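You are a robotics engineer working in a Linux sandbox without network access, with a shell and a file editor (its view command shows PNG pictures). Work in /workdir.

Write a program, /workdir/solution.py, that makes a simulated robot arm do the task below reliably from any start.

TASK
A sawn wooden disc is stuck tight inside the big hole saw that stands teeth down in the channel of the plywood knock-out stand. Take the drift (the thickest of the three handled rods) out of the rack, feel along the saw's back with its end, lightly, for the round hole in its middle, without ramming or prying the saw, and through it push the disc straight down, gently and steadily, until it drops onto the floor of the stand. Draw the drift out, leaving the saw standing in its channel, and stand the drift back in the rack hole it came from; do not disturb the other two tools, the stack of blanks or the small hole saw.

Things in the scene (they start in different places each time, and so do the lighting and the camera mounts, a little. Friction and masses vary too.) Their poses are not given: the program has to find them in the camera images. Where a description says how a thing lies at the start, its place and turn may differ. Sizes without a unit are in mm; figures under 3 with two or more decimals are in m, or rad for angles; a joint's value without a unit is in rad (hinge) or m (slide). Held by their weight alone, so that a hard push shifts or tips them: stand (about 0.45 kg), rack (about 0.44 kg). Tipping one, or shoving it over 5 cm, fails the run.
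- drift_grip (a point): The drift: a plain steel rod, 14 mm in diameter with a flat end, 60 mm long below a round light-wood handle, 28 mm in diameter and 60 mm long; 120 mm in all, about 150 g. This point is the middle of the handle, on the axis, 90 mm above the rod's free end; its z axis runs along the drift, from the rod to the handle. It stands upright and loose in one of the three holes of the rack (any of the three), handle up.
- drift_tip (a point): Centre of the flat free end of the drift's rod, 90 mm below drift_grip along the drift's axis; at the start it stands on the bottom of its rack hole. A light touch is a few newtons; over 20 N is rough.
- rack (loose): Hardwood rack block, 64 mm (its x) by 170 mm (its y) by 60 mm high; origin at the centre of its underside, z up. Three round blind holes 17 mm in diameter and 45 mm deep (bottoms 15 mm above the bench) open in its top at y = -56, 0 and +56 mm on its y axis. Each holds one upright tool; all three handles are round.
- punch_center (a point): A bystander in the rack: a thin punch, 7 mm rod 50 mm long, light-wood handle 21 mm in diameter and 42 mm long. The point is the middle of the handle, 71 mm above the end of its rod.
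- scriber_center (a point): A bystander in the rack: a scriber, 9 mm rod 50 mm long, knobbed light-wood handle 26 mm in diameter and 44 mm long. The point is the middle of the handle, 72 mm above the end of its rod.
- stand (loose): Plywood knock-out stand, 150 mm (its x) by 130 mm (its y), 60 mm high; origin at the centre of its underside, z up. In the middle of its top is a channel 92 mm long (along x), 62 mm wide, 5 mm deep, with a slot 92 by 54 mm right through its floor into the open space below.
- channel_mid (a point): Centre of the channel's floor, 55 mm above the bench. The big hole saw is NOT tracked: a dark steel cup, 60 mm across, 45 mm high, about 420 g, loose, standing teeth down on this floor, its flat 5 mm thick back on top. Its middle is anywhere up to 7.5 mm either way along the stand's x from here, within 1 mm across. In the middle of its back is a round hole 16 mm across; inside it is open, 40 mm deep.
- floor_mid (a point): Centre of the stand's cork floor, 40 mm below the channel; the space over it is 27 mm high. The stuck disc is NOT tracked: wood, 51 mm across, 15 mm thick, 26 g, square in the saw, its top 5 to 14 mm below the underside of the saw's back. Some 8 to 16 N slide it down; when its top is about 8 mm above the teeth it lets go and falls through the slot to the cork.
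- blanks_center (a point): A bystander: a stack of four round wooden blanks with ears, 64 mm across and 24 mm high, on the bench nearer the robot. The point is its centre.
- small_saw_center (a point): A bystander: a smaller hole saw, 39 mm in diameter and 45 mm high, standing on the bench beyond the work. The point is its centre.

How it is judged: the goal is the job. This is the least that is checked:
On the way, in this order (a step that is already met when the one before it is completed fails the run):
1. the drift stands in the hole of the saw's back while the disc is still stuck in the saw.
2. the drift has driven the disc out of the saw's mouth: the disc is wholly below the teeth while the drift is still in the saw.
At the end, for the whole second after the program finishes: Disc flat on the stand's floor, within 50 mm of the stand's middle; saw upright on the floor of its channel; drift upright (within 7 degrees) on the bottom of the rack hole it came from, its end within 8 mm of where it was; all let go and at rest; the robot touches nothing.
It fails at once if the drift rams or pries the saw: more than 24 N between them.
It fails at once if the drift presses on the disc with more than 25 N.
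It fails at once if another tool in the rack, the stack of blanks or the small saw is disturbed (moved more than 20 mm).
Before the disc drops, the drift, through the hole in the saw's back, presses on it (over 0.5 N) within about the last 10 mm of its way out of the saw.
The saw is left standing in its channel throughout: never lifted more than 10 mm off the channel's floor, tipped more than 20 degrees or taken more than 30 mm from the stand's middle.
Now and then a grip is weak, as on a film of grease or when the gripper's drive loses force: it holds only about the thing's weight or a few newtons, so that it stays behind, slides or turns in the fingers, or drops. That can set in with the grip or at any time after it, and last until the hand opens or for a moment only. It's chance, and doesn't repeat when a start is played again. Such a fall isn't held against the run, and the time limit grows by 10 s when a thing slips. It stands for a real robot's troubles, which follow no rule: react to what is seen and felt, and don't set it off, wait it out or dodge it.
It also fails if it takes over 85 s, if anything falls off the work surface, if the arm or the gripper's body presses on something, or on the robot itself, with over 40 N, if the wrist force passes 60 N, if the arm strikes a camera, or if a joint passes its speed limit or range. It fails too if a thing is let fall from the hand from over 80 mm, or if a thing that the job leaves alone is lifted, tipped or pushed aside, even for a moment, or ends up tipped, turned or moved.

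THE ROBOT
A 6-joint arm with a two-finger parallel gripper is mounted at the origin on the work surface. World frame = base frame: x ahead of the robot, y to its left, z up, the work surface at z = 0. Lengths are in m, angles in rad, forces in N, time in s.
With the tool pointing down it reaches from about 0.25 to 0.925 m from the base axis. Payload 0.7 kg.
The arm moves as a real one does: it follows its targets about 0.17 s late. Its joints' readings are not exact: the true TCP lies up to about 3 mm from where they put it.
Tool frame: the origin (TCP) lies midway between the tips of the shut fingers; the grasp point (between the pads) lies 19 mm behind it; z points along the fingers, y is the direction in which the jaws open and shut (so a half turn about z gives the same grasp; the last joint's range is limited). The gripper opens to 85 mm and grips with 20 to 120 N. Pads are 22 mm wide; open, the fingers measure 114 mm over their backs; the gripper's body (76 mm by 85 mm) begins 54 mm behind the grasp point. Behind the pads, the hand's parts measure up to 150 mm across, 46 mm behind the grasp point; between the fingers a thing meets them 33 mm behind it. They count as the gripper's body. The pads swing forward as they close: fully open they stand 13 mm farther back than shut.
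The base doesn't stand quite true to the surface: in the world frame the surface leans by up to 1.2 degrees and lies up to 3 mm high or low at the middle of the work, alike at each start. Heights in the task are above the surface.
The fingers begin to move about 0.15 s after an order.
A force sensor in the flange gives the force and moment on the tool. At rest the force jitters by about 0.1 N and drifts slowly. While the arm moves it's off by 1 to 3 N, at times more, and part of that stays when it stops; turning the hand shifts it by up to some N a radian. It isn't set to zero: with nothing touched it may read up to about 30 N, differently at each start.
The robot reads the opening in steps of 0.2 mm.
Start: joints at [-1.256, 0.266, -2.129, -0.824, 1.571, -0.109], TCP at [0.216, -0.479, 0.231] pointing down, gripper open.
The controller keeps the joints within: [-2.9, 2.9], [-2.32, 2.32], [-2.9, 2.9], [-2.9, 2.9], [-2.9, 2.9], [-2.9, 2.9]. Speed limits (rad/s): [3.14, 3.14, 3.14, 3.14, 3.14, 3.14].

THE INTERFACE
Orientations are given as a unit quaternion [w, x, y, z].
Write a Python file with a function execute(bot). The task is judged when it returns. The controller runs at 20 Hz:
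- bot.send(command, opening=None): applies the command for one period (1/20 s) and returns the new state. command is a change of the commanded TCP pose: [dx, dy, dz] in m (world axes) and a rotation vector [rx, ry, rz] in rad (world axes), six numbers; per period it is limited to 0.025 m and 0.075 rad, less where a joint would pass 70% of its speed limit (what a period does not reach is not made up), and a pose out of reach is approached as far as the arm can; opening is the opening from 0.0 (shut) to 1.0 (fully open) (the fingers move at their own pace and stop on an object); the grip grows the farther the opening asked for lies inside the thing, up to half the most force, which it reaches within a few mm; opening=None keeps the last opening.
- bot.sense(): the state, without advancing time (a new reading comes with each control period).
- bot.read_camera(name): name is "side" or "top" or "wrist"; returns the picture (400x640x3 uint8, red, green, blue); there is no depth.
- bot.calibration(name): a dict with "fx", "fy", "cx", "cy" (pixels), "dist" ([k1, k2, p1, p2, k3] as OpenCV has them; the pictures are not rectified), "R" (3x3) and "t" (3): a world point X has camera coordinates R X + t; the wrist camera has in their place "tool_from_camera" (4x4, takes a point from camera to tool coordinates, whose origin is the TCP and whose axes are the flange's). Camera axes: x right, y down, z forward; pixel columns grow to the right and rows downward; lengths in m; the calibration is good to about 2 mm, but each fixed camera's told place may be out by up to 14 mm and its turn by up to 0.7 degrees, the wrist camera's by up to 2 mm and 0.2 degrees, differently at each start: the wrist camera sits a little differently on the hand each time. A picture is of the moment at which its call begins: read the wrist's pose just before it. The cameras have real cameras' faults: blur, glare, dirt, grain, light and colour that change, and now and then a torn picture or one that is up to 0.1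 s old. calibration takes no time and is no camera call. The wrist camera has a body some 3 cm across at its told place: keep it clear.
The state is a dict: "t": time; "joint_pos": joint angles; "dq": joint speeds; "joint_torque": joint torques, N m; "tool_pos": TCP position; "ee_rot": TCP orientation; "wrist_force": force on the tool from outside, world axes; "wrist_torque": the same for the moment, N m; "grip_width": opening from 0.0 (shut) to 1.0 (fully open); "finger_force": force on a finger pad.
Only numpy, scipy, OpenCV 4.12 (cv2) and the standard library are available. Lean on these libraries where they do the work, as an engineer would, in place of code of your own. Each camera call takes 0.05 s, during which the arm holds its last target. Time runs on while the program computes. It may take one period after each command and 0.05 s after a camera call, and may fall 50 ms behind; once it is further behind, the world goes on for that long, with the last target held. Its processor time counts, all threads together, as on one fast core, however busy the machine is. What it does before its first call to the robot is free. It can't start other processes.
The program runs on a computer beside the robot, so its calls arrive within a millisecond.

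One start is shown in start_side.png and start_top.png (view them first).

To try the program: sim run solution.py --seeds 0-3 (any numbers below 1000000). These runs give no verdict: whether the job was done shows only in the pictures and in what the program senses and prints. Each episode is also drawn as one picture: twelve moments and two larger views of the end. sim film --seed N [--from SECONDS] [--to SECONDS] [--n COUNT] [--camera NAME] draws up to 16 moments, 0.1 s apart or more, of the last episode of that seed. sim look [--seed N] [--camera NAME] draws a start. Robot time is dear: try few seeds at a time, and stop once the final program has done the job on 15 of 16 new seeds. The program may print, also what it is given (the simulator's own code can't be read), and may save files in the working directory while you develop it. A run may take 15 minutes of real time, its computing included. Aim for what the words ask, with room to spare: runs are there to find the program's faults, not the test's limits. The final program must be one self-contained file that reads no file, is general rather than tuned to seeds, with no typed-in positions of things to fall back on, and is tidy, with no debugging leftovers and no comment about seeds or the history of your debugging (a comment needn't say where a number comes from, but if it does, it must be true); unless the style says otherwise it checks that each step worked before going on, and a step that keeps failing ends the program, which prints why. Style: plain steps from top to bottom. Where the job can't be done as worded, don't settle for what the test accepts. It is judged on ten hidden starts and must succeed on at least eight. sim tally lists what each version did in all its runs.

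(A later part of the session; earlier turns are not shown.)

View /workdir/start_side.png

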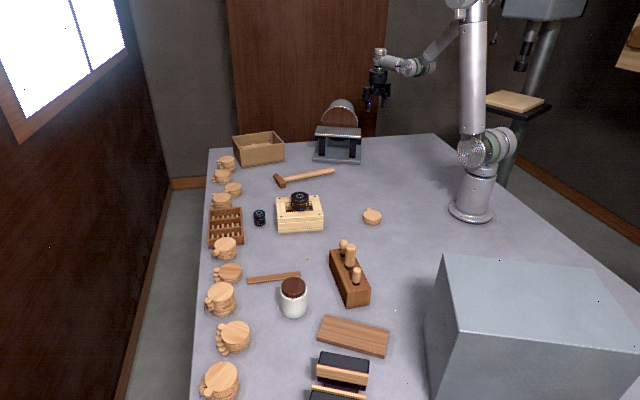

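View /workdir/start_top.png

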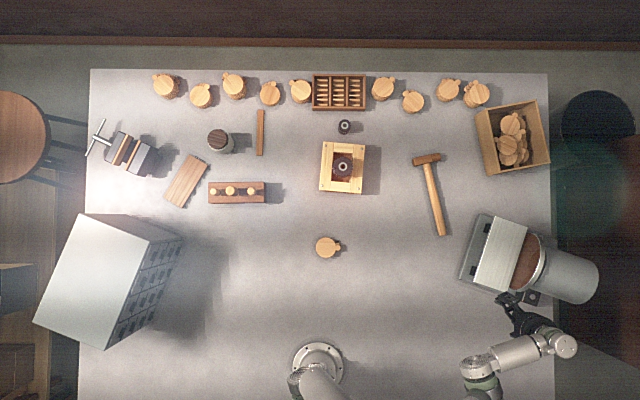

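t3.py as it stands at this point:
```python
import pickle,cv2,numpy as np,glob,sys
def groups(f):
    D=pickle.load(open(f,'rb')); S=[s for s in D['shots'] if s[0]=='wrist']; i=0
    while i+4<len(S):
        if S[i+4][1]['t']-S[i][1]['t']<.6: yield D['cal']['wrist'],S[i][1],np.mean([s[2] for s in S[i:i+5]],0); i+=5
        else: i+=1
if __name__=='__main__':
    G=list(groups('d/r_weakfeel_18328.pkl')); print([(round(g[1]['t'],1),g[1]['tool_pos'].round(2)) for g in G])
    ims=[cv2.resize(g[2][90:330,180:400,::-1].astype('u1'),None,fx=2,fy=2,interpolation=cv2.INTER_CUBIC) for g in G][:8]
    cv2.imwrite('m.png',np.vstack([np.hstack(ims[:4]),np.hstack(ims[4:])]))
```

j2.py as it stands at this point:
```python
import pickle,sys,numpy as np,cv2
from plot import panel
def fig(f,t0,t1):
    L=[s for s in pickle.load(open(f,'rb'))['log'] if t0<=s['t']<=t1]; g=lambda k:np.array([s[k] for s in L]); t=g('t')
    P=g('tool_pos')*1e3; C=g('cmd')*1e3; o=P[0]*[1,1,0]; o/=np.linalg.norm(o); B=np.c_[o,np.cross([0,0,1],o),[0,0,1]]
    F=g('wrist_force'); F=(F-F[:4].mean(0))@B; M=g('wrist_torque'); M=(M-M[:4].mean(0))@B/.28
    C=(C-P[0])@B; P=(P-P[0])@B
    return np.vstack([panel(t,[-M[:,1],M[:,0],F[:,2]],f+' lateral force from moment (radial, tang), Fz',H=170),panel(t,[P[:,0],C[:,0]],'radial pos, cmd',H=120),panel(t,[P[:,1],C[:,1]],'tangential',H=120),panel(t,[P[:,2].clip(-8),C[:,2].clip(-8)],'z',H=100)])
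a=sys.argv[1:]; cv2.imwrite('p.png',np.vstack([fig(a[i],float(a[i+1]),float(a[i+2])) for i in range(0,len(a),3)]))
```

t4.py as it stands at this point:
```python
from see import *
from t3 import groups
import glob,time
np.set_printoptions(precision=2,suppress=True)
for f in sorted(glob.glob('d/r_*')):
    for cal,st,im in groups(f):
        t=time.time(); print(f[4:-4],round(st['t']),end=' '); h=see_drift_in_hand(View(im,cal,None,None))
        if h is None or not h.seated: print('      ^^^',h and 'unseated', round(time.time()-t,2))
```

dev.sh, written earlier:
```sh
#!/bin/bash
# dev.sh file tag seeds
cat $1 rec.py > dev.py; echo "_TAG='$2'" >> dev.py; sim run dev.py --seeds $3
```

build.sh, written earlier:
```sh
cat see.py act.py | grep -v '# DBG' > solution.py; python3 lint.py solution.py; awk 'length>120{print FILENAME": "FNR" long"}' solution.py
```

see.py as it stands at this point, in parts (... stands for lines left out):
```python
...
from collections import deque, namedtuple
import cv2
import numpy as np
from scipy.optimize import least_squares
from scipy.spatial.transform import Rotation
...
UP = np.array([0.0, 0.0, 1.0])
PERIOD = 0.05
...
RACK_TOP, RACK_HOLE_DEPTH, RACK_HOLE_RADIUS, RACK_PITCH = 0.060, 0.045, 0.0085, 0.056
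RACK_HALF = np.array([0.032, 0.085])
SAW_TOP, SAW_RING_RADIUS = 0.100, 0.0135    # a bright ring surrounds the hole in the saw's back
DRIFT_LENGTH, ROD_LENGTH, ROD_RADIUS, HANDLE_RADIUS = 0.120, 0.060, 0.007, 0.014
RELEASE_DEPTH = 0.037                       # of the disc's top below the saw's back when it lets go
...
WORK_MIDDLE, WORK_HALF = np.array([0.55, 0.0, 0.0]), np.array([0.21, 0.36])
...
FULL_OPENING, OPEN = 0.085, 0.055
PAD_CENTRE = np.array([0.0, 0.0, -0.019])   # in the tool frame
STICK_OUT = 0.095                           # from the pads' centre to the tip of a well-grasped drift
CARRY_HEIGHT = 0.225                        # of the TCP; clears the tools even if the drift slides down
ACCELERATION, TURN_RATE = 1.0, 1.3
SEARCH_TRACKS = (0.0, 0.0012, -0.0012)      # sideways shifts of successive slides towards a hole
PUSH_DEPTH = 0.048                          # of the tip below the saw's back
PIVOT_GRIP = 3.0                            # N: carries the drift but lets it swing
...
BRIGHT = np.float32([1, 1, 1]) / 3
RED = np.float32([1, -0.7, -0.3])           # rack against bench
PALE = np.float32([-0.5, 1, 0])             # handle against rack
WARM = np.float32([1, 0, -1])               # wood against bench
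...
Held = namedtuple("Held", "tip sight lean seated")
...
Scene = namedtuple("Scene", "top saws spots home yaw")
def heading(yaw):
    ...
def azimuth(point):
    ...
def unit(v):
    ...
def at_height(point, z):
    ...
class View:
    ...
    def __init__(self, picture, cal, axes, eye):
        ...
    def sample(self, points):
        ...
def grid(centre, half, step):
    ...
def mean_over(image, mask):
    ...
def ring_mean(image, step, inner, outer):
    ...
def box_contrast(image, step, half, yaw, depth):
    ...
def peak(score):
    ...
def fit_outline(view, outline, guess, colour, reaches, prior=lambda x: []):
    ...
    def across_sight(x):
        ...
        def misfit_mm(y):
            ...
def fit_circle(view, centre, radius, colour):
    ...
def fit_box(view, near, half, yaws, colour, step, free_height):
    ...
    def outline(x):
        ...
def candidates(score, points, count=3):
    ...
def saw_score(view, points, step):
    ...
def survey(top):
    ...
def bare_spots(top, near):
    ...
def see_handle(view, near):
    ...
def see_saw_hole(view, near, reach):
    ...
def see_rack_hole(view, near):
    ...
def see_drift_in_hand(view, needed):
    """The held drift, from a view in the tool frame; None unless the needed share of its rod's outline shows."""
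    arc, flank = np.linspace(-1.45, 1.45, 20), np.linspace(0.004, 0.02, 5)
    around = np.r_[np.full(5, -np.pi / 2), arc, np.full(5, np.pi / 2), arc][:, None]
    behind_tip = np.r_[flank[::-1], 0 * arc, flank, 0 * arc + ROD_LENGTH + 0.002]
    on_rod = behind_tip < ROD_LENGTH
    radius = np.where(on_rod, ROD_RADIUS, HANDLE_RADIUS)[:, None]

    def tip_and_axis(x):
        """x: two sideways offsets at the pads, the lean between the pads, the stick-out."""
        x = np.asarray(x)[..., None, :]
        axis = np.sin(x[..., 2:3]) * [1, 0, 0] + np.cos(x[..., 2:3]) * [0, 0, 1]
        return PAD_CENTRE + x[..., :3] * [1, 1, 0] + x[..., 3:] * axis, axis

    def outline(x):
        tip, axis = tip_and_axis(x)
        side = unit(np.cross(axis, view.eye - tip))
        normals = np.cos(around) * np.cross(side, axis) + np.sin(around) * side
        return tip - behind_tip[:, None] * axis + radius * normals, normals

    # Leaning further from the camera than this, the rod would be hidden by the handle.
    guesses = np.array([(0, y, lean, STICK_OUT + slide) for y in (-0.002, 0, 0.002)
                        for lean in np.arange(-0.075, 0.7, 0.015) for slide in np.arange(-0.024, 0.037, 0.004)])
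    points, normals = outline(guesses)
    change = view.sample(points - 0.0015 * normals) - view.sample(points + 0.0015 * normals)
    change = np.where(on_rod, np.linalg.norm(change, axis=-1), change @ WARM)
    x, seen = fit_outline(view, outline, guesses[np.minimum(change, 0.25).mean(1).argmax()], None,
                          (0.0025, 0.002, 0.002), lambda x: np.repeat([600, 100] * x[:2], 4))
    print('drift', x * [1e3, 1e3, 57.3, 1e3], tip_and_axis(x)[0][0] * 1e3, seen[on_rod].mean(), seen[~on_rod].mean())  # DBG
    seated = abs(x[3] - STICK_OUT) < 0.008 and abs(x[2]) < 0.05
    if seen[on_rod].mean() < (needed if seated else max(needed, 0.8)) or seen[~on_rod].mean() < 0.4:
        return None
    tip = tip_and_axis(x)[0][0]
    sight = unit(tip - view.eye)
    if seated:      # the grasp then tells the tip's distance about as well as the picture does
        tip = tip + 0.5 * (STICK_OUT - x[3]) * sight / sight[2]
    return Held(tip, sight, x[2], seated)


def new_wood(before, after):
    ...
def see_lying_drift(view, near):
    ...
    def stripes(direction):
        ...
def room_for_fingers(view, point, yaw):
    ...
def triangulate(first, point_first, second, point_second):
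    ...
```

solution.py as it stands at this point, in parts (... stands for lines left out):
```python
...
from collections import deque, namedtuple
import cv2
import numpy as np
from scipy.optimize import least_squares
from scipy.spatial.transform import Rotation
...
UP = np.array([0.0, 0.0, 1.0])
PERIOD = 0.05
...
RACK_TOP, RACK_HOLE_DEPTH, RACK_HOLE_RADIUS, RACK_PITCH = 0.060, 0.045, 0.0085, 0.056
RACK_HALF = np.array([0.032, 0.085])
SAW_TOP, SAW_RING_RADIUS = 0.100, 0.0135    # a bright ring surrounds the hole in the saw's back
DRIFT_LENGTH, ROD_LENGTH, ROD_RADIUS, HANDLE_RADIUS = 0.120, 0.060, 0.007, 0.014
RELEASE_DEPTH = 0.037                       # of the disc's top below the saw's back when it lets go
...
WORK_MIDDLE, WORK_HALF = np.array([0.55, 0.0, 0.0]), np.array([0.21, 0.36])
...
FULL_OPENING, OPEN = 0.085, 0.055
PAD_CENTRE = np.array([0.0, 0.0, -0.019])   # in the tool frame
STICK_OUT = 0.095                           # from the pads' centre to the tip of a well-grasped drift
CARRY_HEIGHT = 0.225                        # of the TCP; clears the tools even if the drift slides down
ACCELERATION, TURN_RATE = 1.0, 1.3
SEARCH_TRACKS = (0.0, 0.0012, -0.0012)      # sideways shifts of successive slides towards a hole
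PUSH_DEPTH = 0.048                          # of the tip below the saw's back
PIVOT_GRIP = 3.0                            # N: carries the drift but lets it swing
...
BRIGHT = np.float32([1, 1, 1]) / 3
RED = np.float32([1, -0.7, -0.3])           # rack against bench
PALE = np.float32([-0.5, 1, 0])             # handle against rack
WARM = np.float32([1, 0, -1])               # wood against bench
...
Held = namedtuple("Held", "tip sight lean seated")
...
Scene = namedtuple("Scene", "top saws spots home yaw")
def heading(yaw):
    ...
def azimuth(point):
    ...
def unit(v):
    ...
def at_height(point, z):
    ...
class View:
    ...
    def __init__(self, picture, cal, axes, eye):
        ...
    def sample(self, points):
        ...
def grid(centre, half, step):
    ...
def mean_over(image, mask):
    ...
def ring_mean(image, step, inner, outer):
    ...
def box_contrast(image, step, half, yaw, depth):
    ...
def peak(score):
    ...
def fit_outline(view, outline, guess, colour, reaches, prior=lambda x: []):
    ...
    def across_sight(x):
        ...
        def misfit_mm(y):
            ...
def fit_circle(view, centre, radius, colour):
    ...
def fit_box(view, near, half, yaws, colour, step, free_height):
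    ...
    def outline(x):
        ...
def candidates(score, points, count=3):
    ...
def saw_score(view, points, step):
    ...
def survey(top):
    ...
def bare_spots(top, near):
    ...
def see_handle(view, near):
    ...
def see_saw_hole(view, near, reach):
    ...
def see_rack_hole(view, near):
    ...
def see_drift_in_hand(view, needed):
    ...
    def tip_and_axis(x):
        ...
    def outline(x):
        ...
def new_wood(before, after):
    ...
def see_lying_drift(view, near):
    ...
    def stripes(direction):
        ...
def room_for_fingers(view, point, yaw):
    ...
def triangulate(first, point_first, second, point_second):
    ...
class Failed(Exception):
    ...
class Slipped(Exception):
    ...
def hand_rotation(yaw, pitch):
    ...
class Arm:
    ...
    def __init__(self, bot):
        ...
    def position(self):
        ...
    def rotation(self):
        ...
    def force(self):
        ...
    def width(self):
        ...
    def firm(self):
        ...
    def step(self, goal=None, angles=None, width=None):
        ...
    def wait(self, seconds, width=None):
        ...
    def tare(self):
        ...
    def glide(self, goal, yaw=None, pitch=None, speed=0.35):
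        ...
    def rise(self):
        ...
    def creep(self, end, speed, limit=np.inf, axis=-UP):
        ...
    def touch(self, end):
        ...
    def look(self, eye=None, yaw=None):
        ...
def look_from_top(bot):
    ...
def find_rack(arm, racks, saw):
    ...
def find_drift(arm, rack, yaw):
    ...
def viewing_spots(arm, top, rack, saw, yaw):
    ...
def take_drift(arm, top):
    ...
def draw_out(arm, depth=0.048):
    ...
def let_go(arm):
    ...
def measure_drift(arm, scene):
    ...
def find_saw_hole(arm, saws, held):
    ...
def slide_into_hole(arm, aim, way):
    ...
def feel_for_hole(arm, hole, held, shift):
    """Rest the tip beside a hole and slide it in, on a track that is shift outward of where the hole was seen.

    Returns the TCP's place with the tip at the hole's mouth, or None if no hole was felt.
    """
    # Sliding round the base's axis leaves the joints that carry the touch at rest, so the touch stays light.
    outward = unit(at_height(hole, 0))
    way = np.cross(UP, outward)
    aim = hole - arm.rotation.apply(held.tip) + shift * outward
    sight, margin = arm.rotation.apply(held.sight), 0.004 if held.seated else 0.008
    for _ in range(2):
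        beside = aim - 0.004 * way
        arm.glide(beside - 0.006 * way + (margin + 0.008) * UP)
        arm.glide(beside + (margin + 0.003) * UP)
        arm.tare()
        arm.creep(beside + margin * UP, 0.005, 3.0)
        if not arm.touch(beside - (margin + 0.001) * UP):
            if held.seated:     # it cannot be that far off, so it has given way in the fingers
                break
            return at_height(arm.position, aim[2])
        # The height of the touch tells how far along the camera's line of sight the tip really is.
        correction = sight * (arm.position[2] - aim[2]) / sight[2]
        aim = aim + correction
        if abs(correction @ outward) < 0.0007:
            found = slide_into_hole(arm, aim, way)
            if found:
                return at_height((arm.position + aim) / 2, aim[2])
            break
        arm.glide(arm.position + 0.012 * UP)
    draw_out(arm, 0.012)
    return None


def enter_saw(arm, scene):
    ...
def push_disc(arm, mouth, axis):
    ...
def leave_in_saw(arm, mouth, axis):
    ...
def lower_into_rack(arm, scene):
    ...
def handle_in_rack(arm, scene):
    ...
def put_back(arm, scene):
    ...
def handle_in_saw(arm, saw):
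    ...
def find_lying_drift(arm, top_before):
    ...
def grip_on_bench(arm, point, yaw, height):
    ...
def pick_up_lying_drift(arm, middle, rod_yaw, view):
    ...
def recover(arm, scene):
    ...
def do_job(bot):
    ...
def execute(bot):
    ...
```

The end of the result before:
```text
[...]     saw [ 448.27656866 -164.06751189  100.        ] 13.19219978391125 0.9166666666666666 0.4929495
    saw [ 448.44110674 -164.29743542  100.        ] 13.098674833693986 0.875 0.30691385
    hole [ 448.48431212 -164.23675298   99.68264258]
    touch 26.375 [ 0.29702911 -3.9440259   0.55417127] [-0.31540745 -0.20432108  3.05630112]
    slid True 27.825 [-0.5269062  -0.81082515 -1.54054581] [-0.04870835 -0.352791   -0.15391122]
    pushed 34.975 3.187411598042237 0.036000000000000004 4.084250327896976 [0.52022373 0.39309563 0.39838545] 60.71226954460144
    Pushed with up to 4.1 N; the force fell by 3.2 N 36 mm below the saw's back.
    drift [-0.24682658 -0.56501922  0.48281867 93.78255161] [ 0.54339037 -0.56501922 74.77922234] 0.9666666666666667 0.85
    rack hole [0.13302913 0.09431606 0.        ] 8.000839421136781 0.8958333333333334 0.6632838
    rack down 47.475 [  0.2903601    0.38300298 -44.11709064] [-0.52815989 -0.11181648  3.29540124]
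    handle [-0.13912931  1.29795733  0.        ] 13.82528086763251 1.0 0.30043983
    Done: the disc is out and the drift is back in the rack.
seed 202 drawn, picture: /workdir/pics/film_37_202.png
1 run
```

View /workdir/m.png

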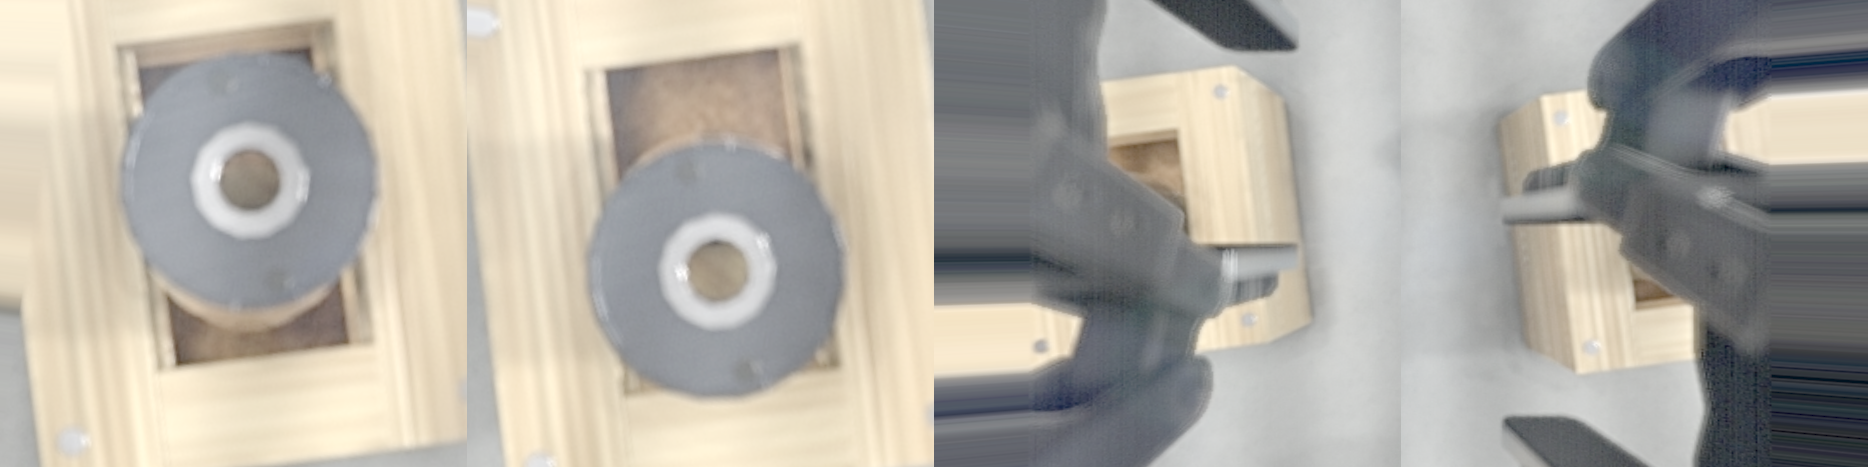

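```bash
cd /workdir; sim run solution.py --seeds 300-303 | grep -v drawn; sim run solution.py --seeds 304-307 | grep -v drawn
```

```text
seed 300: ran (47.37 s, 0.07 s of it while the program computed)
  peaks (forces smoothed over 0.04 s; joint_speed as a share of its limit): {'wrist_N': 4.85, 'joint_speed': 0.32}
  printed:
    Pushed with up to 4.4 N; the force fell by 3.3 N 36 mm below the saw's back.
    Done: the disc is out and the drift is back in the rack.
seed 301: ran (47.95 s, 0.1 s of it while the program computed)
  peaks (forces smoothed over 0.04 s; joint_speed as a share of its limit): {'wrist_N': 5.96, 'joint_speed': 0.31}
  printed:
    Pushed with up to 4.6 N; the force fell by 4.2 N 36 mm below the saw's back.
    Done: the disc is out and the drift is back in the rack.
seed 302: ran (50.6 s, 0.1 s of it while the program computed)
  peaks (forces smoothed over 0.04 s; joint_speed as a share of its limit): {'wrist_N': 3.79, 'joint_speed': 0.2}
  printed:
    Pushed with up to 5.1 N; the force fell by 4.2 N 36 mm below the saw's back.
    Done: the disc is out and the drift is back in the rack.
seed 303: ran (47.23 s, 0.08 s of it while the program computed)
  peaks (forces smoothed over 0.04 s; joint_speed as a share of its limit): {'wrist_N': 5.3, 'joint_speed': 0.29}
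  printed:
    Pushed with up to 5.4 N; the force fell by 3.9 N 36 mm below the saw's back.
    Done: the disc is out and the drift is back in the rack.
4 run
seed 304: ran (74.29 s, 0.09 s of it while the program computed)
  peaks (forces smoothed over 0.04 s; joint_speed as a share of its limit): {'wrist_N': 6.37, 'joint_speed': 0.35}
  printed:
    Pushed with up to 4.8 N; the force fell by 3.6 N 36 mm below the saw's back.
    Done: the disc is out and the drift is back in the rack.
seed 305: ran (48.1 s, 0.1 s of it while the program computed)
  peaks (forces smoothed over 0.04 s; joint_speed as a share of its limit): {'wrist_N': 5.23, 'joint_speed': 0.26}
  printed:
    Pushed with up to 5.6 N; the force fell by 4.4 N 36 mm below the saw's back.
    Done: the disc is out and the drift is back in the rack.
seed 306: ran (45.55 s, 0.1 s of it while the program computed)
  peaks (forces smoothed over 0.04 s; joint_speed as a share of its limit): {'wrist_N': 3.58, 'joint_speed': 0.36}
  printed:
    Pushed with up to 5.5 N; the force fell by 4.1 N 36 mm below the saw's back.
    Done: the disc is out and the drift is back in the rack.
seed 307: ran (45.74 s, 0.09 s of it while the program computed)
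  peaks (forces smoothed over 0.04 s; joint_speed as a share of its limit): {'wrist_N': 3.72, 'joint_speed': 0.31}
  printed:
    Pushed with up to 5.4 N; the force fell by 3.8 N 36 mm below the saw's back.
    Done: the disc is out and the drift is back in the rack.
4 run
```

```bash
cd /workdir; cat see.py act.py > v4.py; ./dev.sh v4.py v4 304
```

```text
seed 304: ran (73.64 s, 0.14 s of it while the program computed)
  peaks (forces smoothed over 0.04 s; joint_speed as a share of its limit): {'wrist_N': 5.88, 'joint_speed': 0.35}
  printed:
    box [ 0.4512  0.184   0.0569 -0.0624] 0.8625
    handle [0.1549 0.2676 0.    ] 11.24204591807322 1.0 0.27214932
    handle [0.0955 0.1641 0.    ] 9.14788599900001 1.0 0.28099608
    handle [-0.3514  0.3304  0.    ] 14.046554924251442 1.0 0.2326653
    grasp 11.4333 0.02667049180327869 58.87823045253754 [-0.3336 -0.4642  0.2535]
    drift [ 0.0841 -0.6318  1.2689 89.5467] [ 2.0669 -0.6318 70.5248] 0.8 0.75
    drift [ 0.1735 -3.693  -7.6744 79.4542] [-10.4364  -3.693   59.7426] 0.6666666666666666 0.55
    drift [ 0.0554 -0.5522  1.325  89.387 ] [ 2.1221 -0.5522 70.3631] 0.8333333333333334 0.65
    saw [ 495.5636 -228.2636  100.    ] 13.508029215304129 1.0 0.7568841
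    saw [ 495.9869 -228.1689  100.    ] 13.625146313025526 1.0 0.7025876
    hole [ 495.8746 -228.3558  100.9294]
    touch 23.6333 [ 0.0588 -3.8494  2.2744] [-0.9318  0.0039  2.6595]
    slid True 24.6833 [-0.3473 -1.7338 -1.5782] [ 0.0654 -0.2953 -0.1557]
    pushed 31.7333 4.132612643098424 0.036000000000000004 4.7855766621731295 [0.4427 0.6982 0.4578] 60.786176919937134
    Pushed with up to 4.8 N; the force fell by 4.1 N 36 mm below the saw's back.
    drift [ 0.0368 -0.2001  1.3973 89.3225] [ 2.2147 -0.2001 70.2959] 0.8333333333333334 0.65
    drift [ 0.1599 -0.5482  1.1259 89.8408] [ 1.9251 -0.5482 70.8235] 0.7 0.8
    drift [ 0.1845 -0.5115  1.1683 89.7058] [ 2.0134 -0.5115 70.6871] 0.7666666666666667 0.75
    rack hole [-0.0107  1.1883  0.    ] 8.544012141012796 0.9791666666666666 0.58170843
    rim 43.2833 [ 0.3146 -0.1308  2.5934]
    drift [ 0.0003 -3.5332 -7.4223 77.7137] [-10.0382  -3.5332  58.0627] 0.5666666666666667 0.65
    drift [ 0.0533 -0.2718  1.3468 89.4749] [ 2.1562 -0.2718 70.4502] 0.8 0.7
    rack hole [0.1983 1.2023 0.    ] 8.599395842606588 0.9166666666666666 0.58249474
    rim 59.2833 [ 0.3815 -0.1017  2.6925]
    touch 61.7333 [-0.0224 -3.8934  2.9976] [-0.3136 -0.1256  2.4997]
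    touch 65.6333 [ 0.1339 -3.9296  0.033 ] [-0.511  -0.3814  2.649 ]
    slid True 66.8833 [-0.4032 -2.0731 -1.5678] [0.5667 0.1634 0.3437]
    rack down 69.8833 [  0.2229  -0.0702 -44.9827] [-0.9783 -0.6266  3.3366]
    handle [0.3942 1.366  0.    ] 14.044040731910416 1.0 0.24053955
    Done: the disc is out and the drift is back in the rack.
    d/r_v4_83026.pkl
seed 304 drawn, picture: /workdir/pics/film_46_304.png
1 run
```

```bash
cd /workdir; cat > t8.py <<'E'
from solution import *
from t3 import groups
import pickle
f='d/r_v4_83026.pkl'; G=list(groups(f))
def crop(im):
    c=im[165:275,225:325,::-1].astype('f4'); return cv2.resize(np.clip(c*(230/np.percentile(c,99)),0,255).astype('u1'),None,fx=3.6,fy=3.6,interpolation=cv2.INTER_CUBIC)
ims=[crop(g[2]) for g in G][:5]
D=pickle.load(open(f,'rb')); W=[s for s in D['shots'] if s[0]=='wrist' and s[1]['grip_width']<.4 and np.abs(s[1]['dq']).max()<.01]
ims2=[crop(s[2]) for s in W][:5]
while len(ims2)<5: ims2.append(0*ims[0])
cv2.imwrite('m.png',np.vstack([np.hstack(ims),np.hstack(ims2)])); print(D['cal']['wrist'])
E
python3 t8.py; python3 j2.py d/r_v4_83026.pkl 41 53
```

View /workdir/m.png

View /workdir/p.png

```text
{'fx': 360.05, 'fy': 359.5916666666667, 'cx': 321.075, 'cy': 202.14166666666665, 'dist': array([-0.05527,  0.06271, -0.00089,  0.00088, -0.02046]), 'tool_from_camera': array([[-9.58120665e-04, -9.65103147e-01, -2.61868282e-01,
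         6.64631330e-02],
       [ 9.99998823e-01, -1.23839419e-03,  9.05258881e-04,
         2.45548843e-02],
       [-1.19796435e-03, -2.61867107e-01,  9.65103198e-01,
        -1.43134896e-01],
       [ 0.00000000e+00,  0.00000000e+00,  0.00000000e+00,
         1.00000000e+00]])}
```

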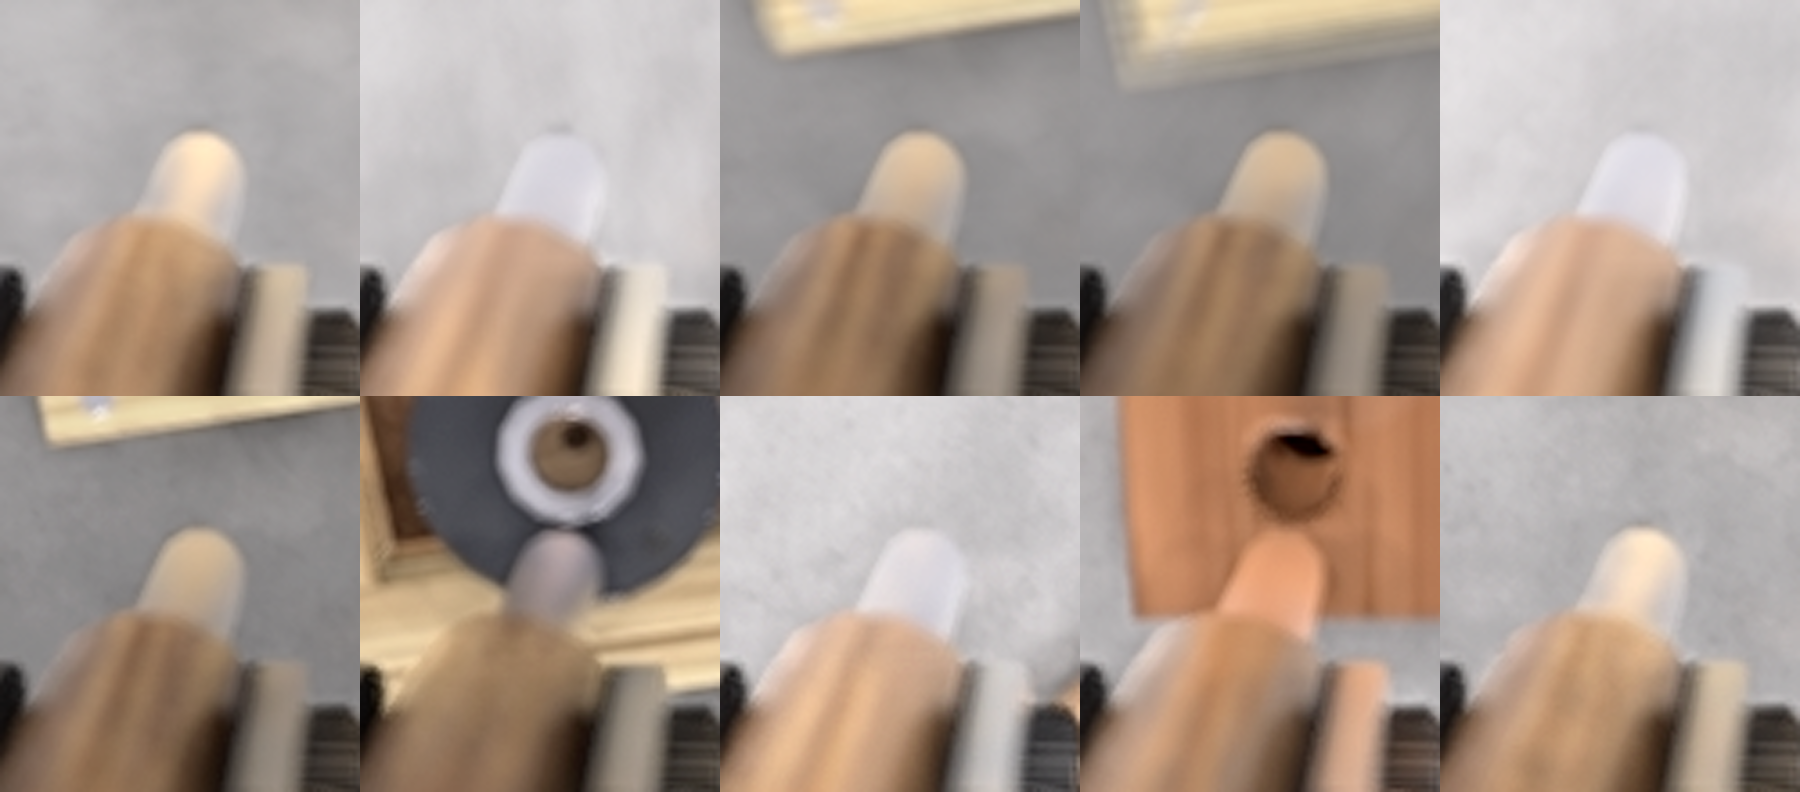

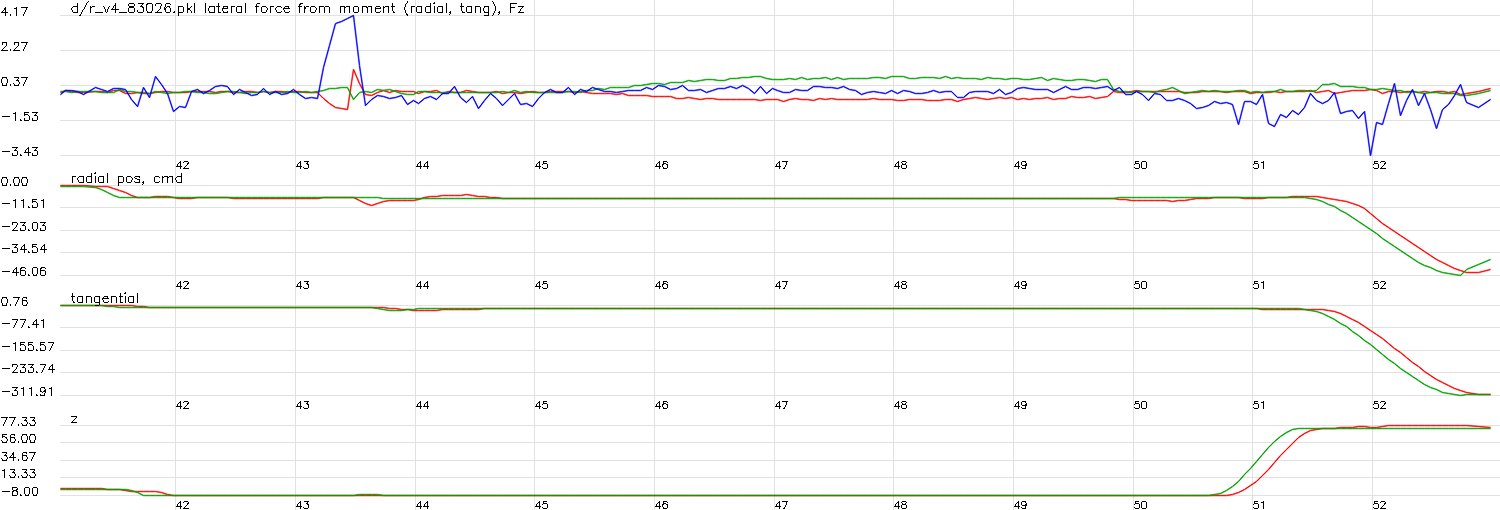

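```bash
cd /workdir; cp see.py see_old.py; python3 - <<'E'
def rep(a,b):
    global s
    assert a in s,a
    s=s.replace(a,b)
s=open('see.py').read()
rep('''    radius = np.where(on_rod, ROD_RADIUS, HANDLE_RADIUS)[:, None]
''','')
rep('''"""x: two sideways offsets at the pads, the lean between the pads, the stick-out."""
        x = np.asarray(x)[..., None, :]
''','''"""x: two offsets at the pads, the lean, the stick-out, and how much thicker the rod looks than it is."""
        x = x[..., None, :]
''')
rep("+ x[..., 3:] * axis, axis","+ x[..., 3:4] * axis, axis")
rep('''        return tip - behind_tip[:, None] * axis + radius * normals, normals''','''        radius = np.where(on_rod, ROD_RADIUS + x[..., 4:], HANDLE_RADIUS)[..., None]
        return tip - behind_tip[:, None] * axis + radius * normals, normals''')
rep("(0, y, lean, STICK_OUT + slide) for y","(0, y, lean, STICK_OUT + slide, 0) for y")
rep("np.repeat([600, 100] * x[:2], 4))","np.repeat([600, 100, 300] * x[[0, 1, 4]], 4))")
rep("x * [1e3, 1e3, 57.3, 1e3], tip","x * [1e3, 1e3, 57.3, 1e3, 1e3], tip")
rep('''the grasp then tells the tip's distance about as well as the picture does
        tip = tip + 0.5 * (STICK_OUT - x[3]) * sight / sight[2]''','''the grasp then tells the tip's distance better than the picture does
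        tip = tip + (STICK_OUT - x[3]) * sight / sight[2]''')
open('see.py','w').write(s)
E
cat > t4.py <<'E'
import see,see_old,io,contextlib,numpy as np,glob
from t3 import groups
np.set_printoptions(precision=2,suppress=True,sign=' ',floatmode='fixed')
for f in sorted(glob.glob('d/r_*')):
    for cal,st,im in groups(f):
        M=cal['tool_from_camera']; o=[]
        for m in (see_old,see):
            b=io.StringIO()
            with contextlib.redirect_stdout(b): h=m.see_drift_in_hand(m.View(im,cal,M[:3,:3],M[:3,3]),.6)
            t=b.getvalue(); q=[float(x) for x in t.split(']')[-1].split()]
            o.append(t[6:t.index(']')+1].ljust(38)+'%.2f %.2f '%tuple(q)+(str(h.tip[:2]*1e3) if h else 'None').ljust(16))
        print(f[4:-4].ljust(15),'%3d'%st['t'],*o)
E
python3 t4.py
```

```text
behind_34151     14 [ 0.13 -2.32 -5.54 75.73]             0.77 0.45 None             [-0.04 -3.61 -6.06 74.29  1.47]       0.73 0.50 None            
behind_34151     15 [  0.02   1.12   0.81  94.65]         0.73 0.95 [ 1.31  1.11]    [ 0.01  1.35  1.04 94.01 -0.20]       0.83 0.80 [ 1.42  1.24]   
behind_34151     17 [  0.21   0.71   0.72  94.62]         0.90 1.00 [ 1.34  0.69]    [  0.12   0.64   0.03  96.00   0.67]  0.90 1.00 [ 0.48  0.75]   
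behind_34151     18 [  0.18   0.66   0.75  94.49]         0.87 1.00 [ 1.33  0.64]    [ 0.08  0.68 -0.18 96.13  0.92]       0.93 0.95 [ 0.12  0.80]   
behind_34151     36 [  0.09   0.74   0.57  95.51]         0.73 0.90 [ 1.11  0.77]    [  0.06   0.88   0.15  95.88   0.58]  0.87 0.85 [ 0.58  0.98]   
behind_34151     39 [  0.01   1.41   0.66  95.00]         0.77 0.75 [ 1.11  1.41]    [ 0.01  1.84  0.94 94.32 -0.33]       0.90 0.45 [ 1.36  1.77]   
behind_34151     58 [  0.04   1.31   0.72  94.77]         0.70 0.75 [ 1.19  1.30]    [ 0.01  1.82  0.98 94.24 -0.42]       0.97 0.45 [ 1.39  1.75]   
behind_34151     60 [-0.05 -1.43 -3.88 68.26]             0.90 0.55 [-4.68 -1.43]    [-0.04 -1.62 -3.99 68.10  0.19]       0.83 0.55 [-4.78 -1.62]   
drop2_12024      14 [-0.10 -0.96  0.46 95.85]             1.00 1.00 [ 0.79 -0.91]    [-0.05 -0.85  0.62 95.30 -0.15]       1.00 1.00 [ 1.07 -0.81]   
drop2_12024      33 [-0.13 -0.45  0.47 95.85]             1.00 1.00 [ 0.79 -0.40]    [-0.08 -0.38  0.57 95.46 -0.09]       1.00 1.00 [ 1.01 -0.33]   
drop2_38954      13 [-0.02  0.19  0.96 93.89]             1.00 0.50 [ 1.38  0.13]    [-0.06  0.13  0.85 94.20  0.11]       1.00 0.50 [ 1.09  0.04]   
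drop2_38954      52 [   0.01    2.88   25.59  112.21]     1.00 0.90 [ 48.47   2.88]  [ -0.04   2.80  25.39 112.53   0.21]  1.00 0.95 [ 48.20   2.80] 
drop_12024       14 [-0.13 -0.88  0.51 95.84]             1.00 1.00 [ 0.85 -0.83]    [-0.06 -0.76  0.68 95.27 -0.17]       1.00 1.00 [ 1.16 -0.73]   
drop_76688       15 [ 0.07 -0.68  0.51 97.35]             1.00 0.90 [ 1.28 -0.55]    [ 0.06 -0.70  0.48 97.46  0.03]       1.00 0.90 [ 1.59 -0.42]   
drop_76688       39 [ -0.10   0.88  14.98 109.63]         1.00 1.00 [ 28.23   0.88]  [ -0.04   0.98  15.13 109.26  -0.18]  1.00 1.00 [ 28.48   0.98] 
drop_76688       62 [-0.13 -0.74  0.43 97.09]             1.00 1.00 [ 0.92 -0.62]    [-0.03 -0.57  0.76 96.09 -0.28]       1.00 1.00 [ 1.56 -0.45]   
drop_76688       80 [-0.11 -0.23  0.38 97.23]             1.00 0.95 [ 0.86 -0.10]    [-0.03 -0.11  0.64 96.37 -0.22]       1.00 0.95 [ 1.45  0.05]   
v1_28025         12 [-0.06 -0.35  0.11 97.02]             1.00 0.90 [ 0.44 -0.24]    [ 0.04 -0.13  0.32 96.21 -0.20]       1.00 0.90 [ 0.94  0.00]   
v1_28025         33 [-0.16 -0.69  0.14 97.41]             1.00 1.00 [ 0.44 -0.55]    [-0.01 -0.44  0.41 96.23 -0.26]       1.00 0.90 [ 1.04 -0.30]   
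v1_39854         13 [-0.02  0.52  0.83 94.62]             1.00 0.90 [ 1.29  0.50]    [ 0.03  0.64  1.02 94.08 -0.19]       1.00 0.95 [ 1.43  0.54]   
v1_39854         33 [  0.00   0.82   0.77  94.67]         1.00 0.95 [ 1.22  0.80]    [ 0.04  0.88  0.87 94.35 -0.10]       1.00 0.95 [ 1.28  0.81]   
v1_64649         13 [-0.04  0.01  0.32 97.07]             1.00 0.90 [ 0.81  0.12]    [ 0.00  0.09  0.42 96.70 -0.08]       1.00 0.95 [ 1.21  0.27]   
v1_64649         34 [  0.05   0.46   0.44  96.65]         1.00 1.00 [ 1.04  0.55]    [ 0.08  0.50  0.51 96.43 -0.05]       1.00 1.00 [ 1.35  0.66]   
v2_14860         15 [-0.14 -0.53  0.04 96.30]             1.00 0.95 [ 0.13 -0.46]    [-0.09 -0.45  0.16 95.82 -0.11]       1.00 1.00 [ 0.44 -0.35]   
v2_14860         37 [-0.13 -0.20 -0.09 96.80]             1.00 1.00 [-0.00 -0.10]    [-0.11 -0.17 -0.04 96.60 -0.03]       1.00 1.00 [ 0.31  0.01]   
v2_40476         14 [-0.04 -0.74  0.55 99.53]             1.00 0.95 [ 1.58 -0.48]    [ 0.01 -0.63  0.67 99.10 -0.13]       1.00 1.00 [ 2.37 -0.16]   
v2_40476         38 [ 0.02 -0.25  0.33 99.43]             1.00 1.00 [ 1.25 -0.00]    [ 0.07 -0.17  0.42 99.00 -0.07]       1.00 1.00 [ 1.97  0.27]   
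v2_44370         15 [  0.03   0.67   0.56  95.13]         0.73 1.00 [ 0.98  0.68]    [-0.04  0.34  1.78 93.64 -1.20]       1.00 0.80 [ 2.47  0.18]   
v2_44370         37 [-0.08  1.04  0.47 95.57]             0.73 0.95 [ 0.80  1.07]    [-0.08  1.15  1.87 93.61 -1.27]       1.00 0.95 [ 2.57  1.00]   
v2_54030         15 [-0.12 -0.66  0.54 98.62]             1.00 0.90 [ 1.35 -0.46]    [-0.03 -0.54  0.75 97.86 -0.18]       1.00 0.95 [ 2.09 -0.22]   
v2_54030         37 [-0.12 -0.01  0.57 98.61]             1.00 1.00 [ 1.38  0.19]    [-0.04  0.09  0.74 97.95 -0.16]       1.00 1.00 [ 2.09  0.41]   
v2_54224         16 [-0.27 -0.53  0.02 96.57]             1.00 1.00 [-0.00 -0.44]    [-0.11 -0.36  0.25 95.54 -0.21]       1.00 1.00 [ 0.47 -0.30]   
v2_54224         37 [-0.24 -0.24  0.15 96.18]             1.00 1.00 [ 0.19 -0.17]    [-0.08 -0.08  0.36 95.23 -0.20]       1.00 1.00 [ 0.58 -0.06]   
v2_60704         15 [-0.16 -0.36  0.33 93.58]             1.00 0.70 [ 0.17 -0.45]    [-0.05 -0.24  0.61 92.71 -0.25]       1.00 0.70 [ 0.25 -0.51]   
v2_60704         35 [-0.22  0.35  0.55 93.97]             1.00 1.00 [ 0.52  0.29]    [-0.09  0.48  0.82 93.00 -0.23]       1.00 1.00 [ 0.64  0.26]   
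v2_76688         15 [-0.11 -0.73  0.40 97.46]             1.00 1.00 [ 0.93 -0.59]    [-0.02 -0.56  0.72 96.41 -0.28]       1.00 1.00 [ 1.62 -0.40]   
v2_76688         37 [-0.17 -0.29  0.25 98.17]             1.00 1.00 [ 0.74 -0.11]    [-0.07 -0.17  0.49 97.28 -0.19]       1.00 1.00 [ 1.43  0.09]   
v2_87506         15 [-0.08  0.58  0.55 99.29]             1.00 0.80 [ 1.50  0.81]    [-0.06  0.62  0.62 99.04 -0.06]       1.00 0.85 [ 2.19  1.06]   
v2_87506         37 [-0.04  1.40  0.57 99.38]             1.00 1.00 [ 1.59  1.63]    [ 0.00  1.46  0.66 99.03 -0.08]       1.00 1.00 [ 2.33  1.88]   
v4_83026         15 [ 0.08 -0.63  1.27 89.55]             0.80 0.75 [ 1.25 -0.95]    [-0.01 -0.75  0.61 90.58  0.65]       0.87 0.75 [-0.40 -1.27]   
v4_83026         17 [ 0.17 -3.69 -7.67 79.45]             0.67 0.55 None             [ 0.05 -3.94 -8.21 81.17  0.40]       0.63 0.65 None            
v4_83026         18 [ 0.06 -0.55  1.32 89.39]             0.83 0.65 [ 1.28 -0.88]    [-0.06 -0.66  0.63 90.30  0.72]       1.00 0.60 [-0.49 -1.21]   
v4_83026         35 [ 0.04 -0.20  1.40 89.32]             0.83 0.65 [ 1.36 -0.53]    [-0.03 -0.36  0.59 90.53  0.75]       1.00 0.65 [-0.47 -0.88]   
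v4_83026         36 [ 0.16 -0.55  1.13 89.84]             0.70 0.80 [ 1.15 -0.85]    [ 0.06 -0.53  0.22 91.18  0.92]       1.00 0.75 [-0.77 -0.98]   
v4_83026         38 [ 0.18 -0.51  1.17 89.71]             0.77 0.75 [ 1.22 -0.82]    [ 0.08 -0.55  0.35 90.96  0.79]       1.00 0.75 [-0.60 -1.02]   
v4_83026         52 [ 0.00 -3.53 -7.42 77.71]             0.57 0.65 None             [-0.03 -3.46 -7.73 77.37  0.47]       0.57 0.65 None            
v4_83026         54 [ 0.05 -0.27  1.35 89.47]             0.80 0.70 [ 1.32 -0.59]    [-0.04 -0.33  0.58 90.59  0.76]       0.97 0.70 [-0.47 -0.84]   
weakfeel_18328   14 [ 0.06 -1.11 -5.11 73.45]             0.60 0.70 None             [ 0.06 -1.06 -5.07 73.35 -0.03]       0.57 0.70 None            
weakfeel_18328   16 [-0.09 -0.18  0.95 96.02]             1.00 0.95 [ 1.65 -0.13]    [-0.02 -0.06  1.10 95.52 -0.16]       1.00 0.95 [ 1.97  0.00]   
weakfeel_18328   45 [-0.15  0.26  1.09 95.51]             1.00 1.00 [ 1.74  0.28]    [-0.10  0.32  1.18 95.17 -0.08]       1.00 1.00 [ 1.91  0.34]   
weakpush_07557   14 [-0.02 -0.42  0.96 94.88]             1.00 1.00 [ 1.54 -0.43]    [-0.03 -0.44  0.93 94.98  0.01]       1.00 1.00 [ 1.51 -0.44]   
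weakpush_07557   47 [-0.07 -0.07  0.80 96.91]             1.00 1.00 [ 1.57  0.04]    [-0.04 -0.02  0.87 96.66 -0.05]       1.00 1.00 [ 1.91  0.16]   
weakpush_10202   15 [ 0.20 -2.78 -7.97 80.62]             0.67 0.55 None             [ 0.13 -2.78 -8.47 81.33  0.52]       0.80 0.55 [-11.84  -2.78] 
weakpush_10202   17 [ 0.12 -3.06 -7.60 78.20]             0.70 0.45 None             [ 0.16 -4.03 -8.60 80.33  1.00]       0.60 0.75 None            
weakpush_10202   18 [-0.01  0.60  0.75 89.62]             0.83 0.65 [ 0.35  0.30]    [-0.10  0.55  0.01 90.85  0.75]       1.00 0.80 [-1.37  0.09]   
weakpush_10202   47 [  0.02   0.57   0.69  92.25]         0.83 0.85 [ 0.71  0.42]    [-0.08  0.32  0.10 93.42  0.58]       0.97 0.85 [-0.41  0.14]
```

```bash
cd /workdir; python3 - <<'E'
def rep(a,b):
    global s
    assert a in s,a
    s=s.replace(a,b)
s=open('see.py').read()
rep("ROD_RADIUS + x[..., 4:], HANDLE","ROD_RADIUS + np.clip(x[..., 4:], -0.0001, 0.001), HANDLE")
rep('''    if seen[on_rod].mean() < (needed if seated else max(needed, 0.8)) or seen[~on_rod].mean() < 0.4:
        return None
''','''    rod_seen, handle_seen = seen[on_rod].mean(), seen[~on_rod].mean()
    if seated and (rod_seen < needed or handle_seen < 0.4):
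        return None
    if not seated and (rod_seen < max(needed, 0.8) or handle_seen < 0.7 or x[2] < -0.09):
        return None
''')
open('see.py','w').write(s)
s=open('act.py').read()
rep('''            if held.seated:     # it cannot be that far off, so it has given way in the fingers
                break
            return at_height(arm.position, aim[2])
''','''            return at_height(arm.position, aim[2])      # it has gone straight in
''')
rep('''        arm.glide(beside - 0.006 * way + (margin + 0.008) * UP)
        arm.glide(beside + (margin + 0.003) * UP)
        arm.tare()
        arm.creep(beside + margin * UP, 0.005, 3.0)
        if not arm.touch(beside - (margin + 0.001) * UP):''','''        arm.glide(beside - 0.006 * way + (margin + 0.013) * UP)
        arm.glide(beside + (margin + 0.008) * UP)
        arm.tare()
        arm.creep(beside + margin * UP, 0.007, 3.0)
        if not arm.touch(beside - (margin + 0.002) * UP):''')
rep('''            found = slide_into_hole(arm, aim, way)
            print('slid', found, arm''','''            if slide_into_hole(arm, aim, way):
                print('slid', arm''')
rep('''            if found:
                return at_height((arm.position + aim)''','''                return at_height((arm.position + aim)''')
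open('act.py','w').write(s)
E
sh build.sh; python3 t4.py | cut -c1-20,85- | awk '{print}' | grep -E 'behind|v4|44370|10202|drop2_38|drop_766|feel'; cat see.py act.py > v5.py; ./dev.sh v5.py v5 304 | grep -v 'handle\|  saw'
```

```text
undefined set() unused {'_', 'execute', '__init__'}
behind_34151     14  [ 0.13 -3.13 -5.51 73.06  1.00]       0.73 0.30 None            
behind_34151     15  [ 0.03  1.25  0.91 94.31 -0.10]       0.83 0.90 [ 1.33  1.17]   
behind_34151     17  [  0.12   0.64   0.03  96.00   0.67]  0.90 1.00 [ 0.48  0.75]   
behind_34151     18  [ 0.08  0.68 -0.18 96.13  0.92]       0.93 0.95 [ 0.12  0.80]   
behind_34151     36  [  0.06   0.88   0.15  95.88   0.58]  0.87 0.85 [ 0.58  0.98]   
behind_34151     39  [ 0.00  1.56  0.77 94.72 -0.10]       0.87 0.60 [ 1.19  1.53]   
behind_34151     58  [  0.04   0.74   0.29  95.86   0.47]  0.67 0.90 [ 0.79  0.84]   
behind_34151     60  [-0.04 -1.62 -3.99 68.10  0.19]       0.83 0.55 None            
drop2_38954      13  [-0.06  0.13  0.85 94.20  0.11]       1.00 0.50 [ 1.09  0.04]   
drop2_38954      52  [ -0.04   2.80  25.39 112.53   0.21]  1.00 0.95 [ 48.20   2.80] 
drop_76688       15  [ 0.06 -0.70  0.48 97.46  0.03]       1.00 0.90 [ 1.59 -0.42]   
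drop_76688       39  [ -0.12   0.93  15.06 109.55  -0.10]  1.00 1.00 [ 28.36   0.93] 
drop_76688       62  [-0.03 -0.69  0.49 96.67 -0.10]       1.00 1.00 [ 1.30 -0.50]   
drop_76688       80  [-0.12 -0.21  0.47 97.12 -0.10]       1.00 0.95 [ 1.30  0.03]   
v2_44370         15  [-0.01  0.60  0.65 95.19 -0.07]       0.80 1.00 [ 1.12  0.62]   
v2_44370         37  [-0.36  0.82  0.66 96.32 -0.10]       0.70 1.00 [ 1.14  0.97]   
v4_83026         15  [-0.01 -0.75  0.61 90.58  0.65]       0.87 0.75 [-0.40 -1.27]   
v4_83026         17  [ 0.10 -3.96 -8.21 80.68  0.48]       0.73 0.60 None            
v4_83026         18  [-0.06 -0.66  0.63 90.30  0.72]       1.00 0.60 [-0.49 -1.21]   
v4_83026         35  [-0.03 -0.36  0.59 90.53  0.75]       1.00 0.65 [-0.47 -0.88]   
v4_83026         36  [ 0.06 -0.53  0.22 91.18  0.92]       1.00 0.75 [-0.77 -0.98]   
v4_83026         38  [ 0.08 -0.55  0.35 90.96  0.79]       1.00 0.75 [-0.60 -1.02]   
v4_83026         52  [-0.05 -3.31 -7.82 77.11  0.60]       0.63 0.70 None            
v4_83026         54  [-0.04 -0.33  0.58 90.59  0.76]       0.97 0.70 [-0.47 -0.84]   
weakfeel_18328   14  [ 0.06 -1.06 -5.07 73.35 -0.03]       0.57 0.70 None            
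weakfeel_18328   16  [-0.05 -0.09  1.05 95.66 -0.10]       1.00 0.95 [ 1.91 -0.01]   
weakfeel_18328   45  [-0.10  0.32  1.18 95.17 -0.08]       1.00 1.00 [ 1.91  0.34]   
weakpush_10202   15  [ 0.13 -2.78 -8.47 81.33  0.52]       0.80 0.55 None            
weakpush_10202   17  [ 0.16 -4.03 -8.60 80.33  1.00]       0.60 0.75 None            
weakpush_10202   18  [-0.10  0.55  0.01 90.85  0.75]       1.00 0.80 [-1.37  0.09]   
weakpush_10202   47  [-0.08  0.32  0.10 93.42  0.58]       0.97 0.85 [-0.41  0.14]   
seed 304: ran (47.78 s, 0.08 s of it while the program computed)
  peaks (forces smoothed over 0.04 s; joint_speed as a share of its limit): {'wrist_N': 5.99, 'joint_speed': 0.35}
  printed:
    box [ 0.4512  0.184   0.0569 -0.0624] 0.8625
    grasp 11.4333 0.02667049180327869 58.87823045253754 [-0.3336 -0.4642  0.2535]
    drift [-0.0106 -0.7513  0.6101 90.5784  0.6494] [ 0.9539 -0.7513 71.5732] 0.8666666666666667 0.75
    hole [ 495.8888 -228.3596  100.6879]
    touch 22.5833 [ 0.2463 -3.8701 -0.1917] [-0.2013  0.7364  2.4303]
    slid 23.9833 [-0.7748 -0.6706 -1.5172] [ 0.3702 -0.265  -0.6105]
    pushed 31.1833 3.585808730495846 0.036000000000000004 4.954247948948963 [1.1528 1.0874 0.5163] 59.64318037033081
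    Pushed with up to 5.0 N; the force fell by 3.6 N 36 mm below the saw's back.
    drift [-0.0183 -0.39    0.5078 90.6942  0.7968] [ 0.7854 -0.39   71.6907] 1.0 0.7
    rack hole [-0.0155  1.1359  0.    ] 8.539283988715564 1.0 0.6248455
    rack down 44.0833 [  0.1464   0.4075 -44.785 ] [-0.5552 -0.2358  3.7969]
    Done: the disc is out and the drift is back in the rack.
    d/r_v5_83026.pkl
seed 304 drawn, picture: /workdir/pics/film_47_304.png
1 run
```

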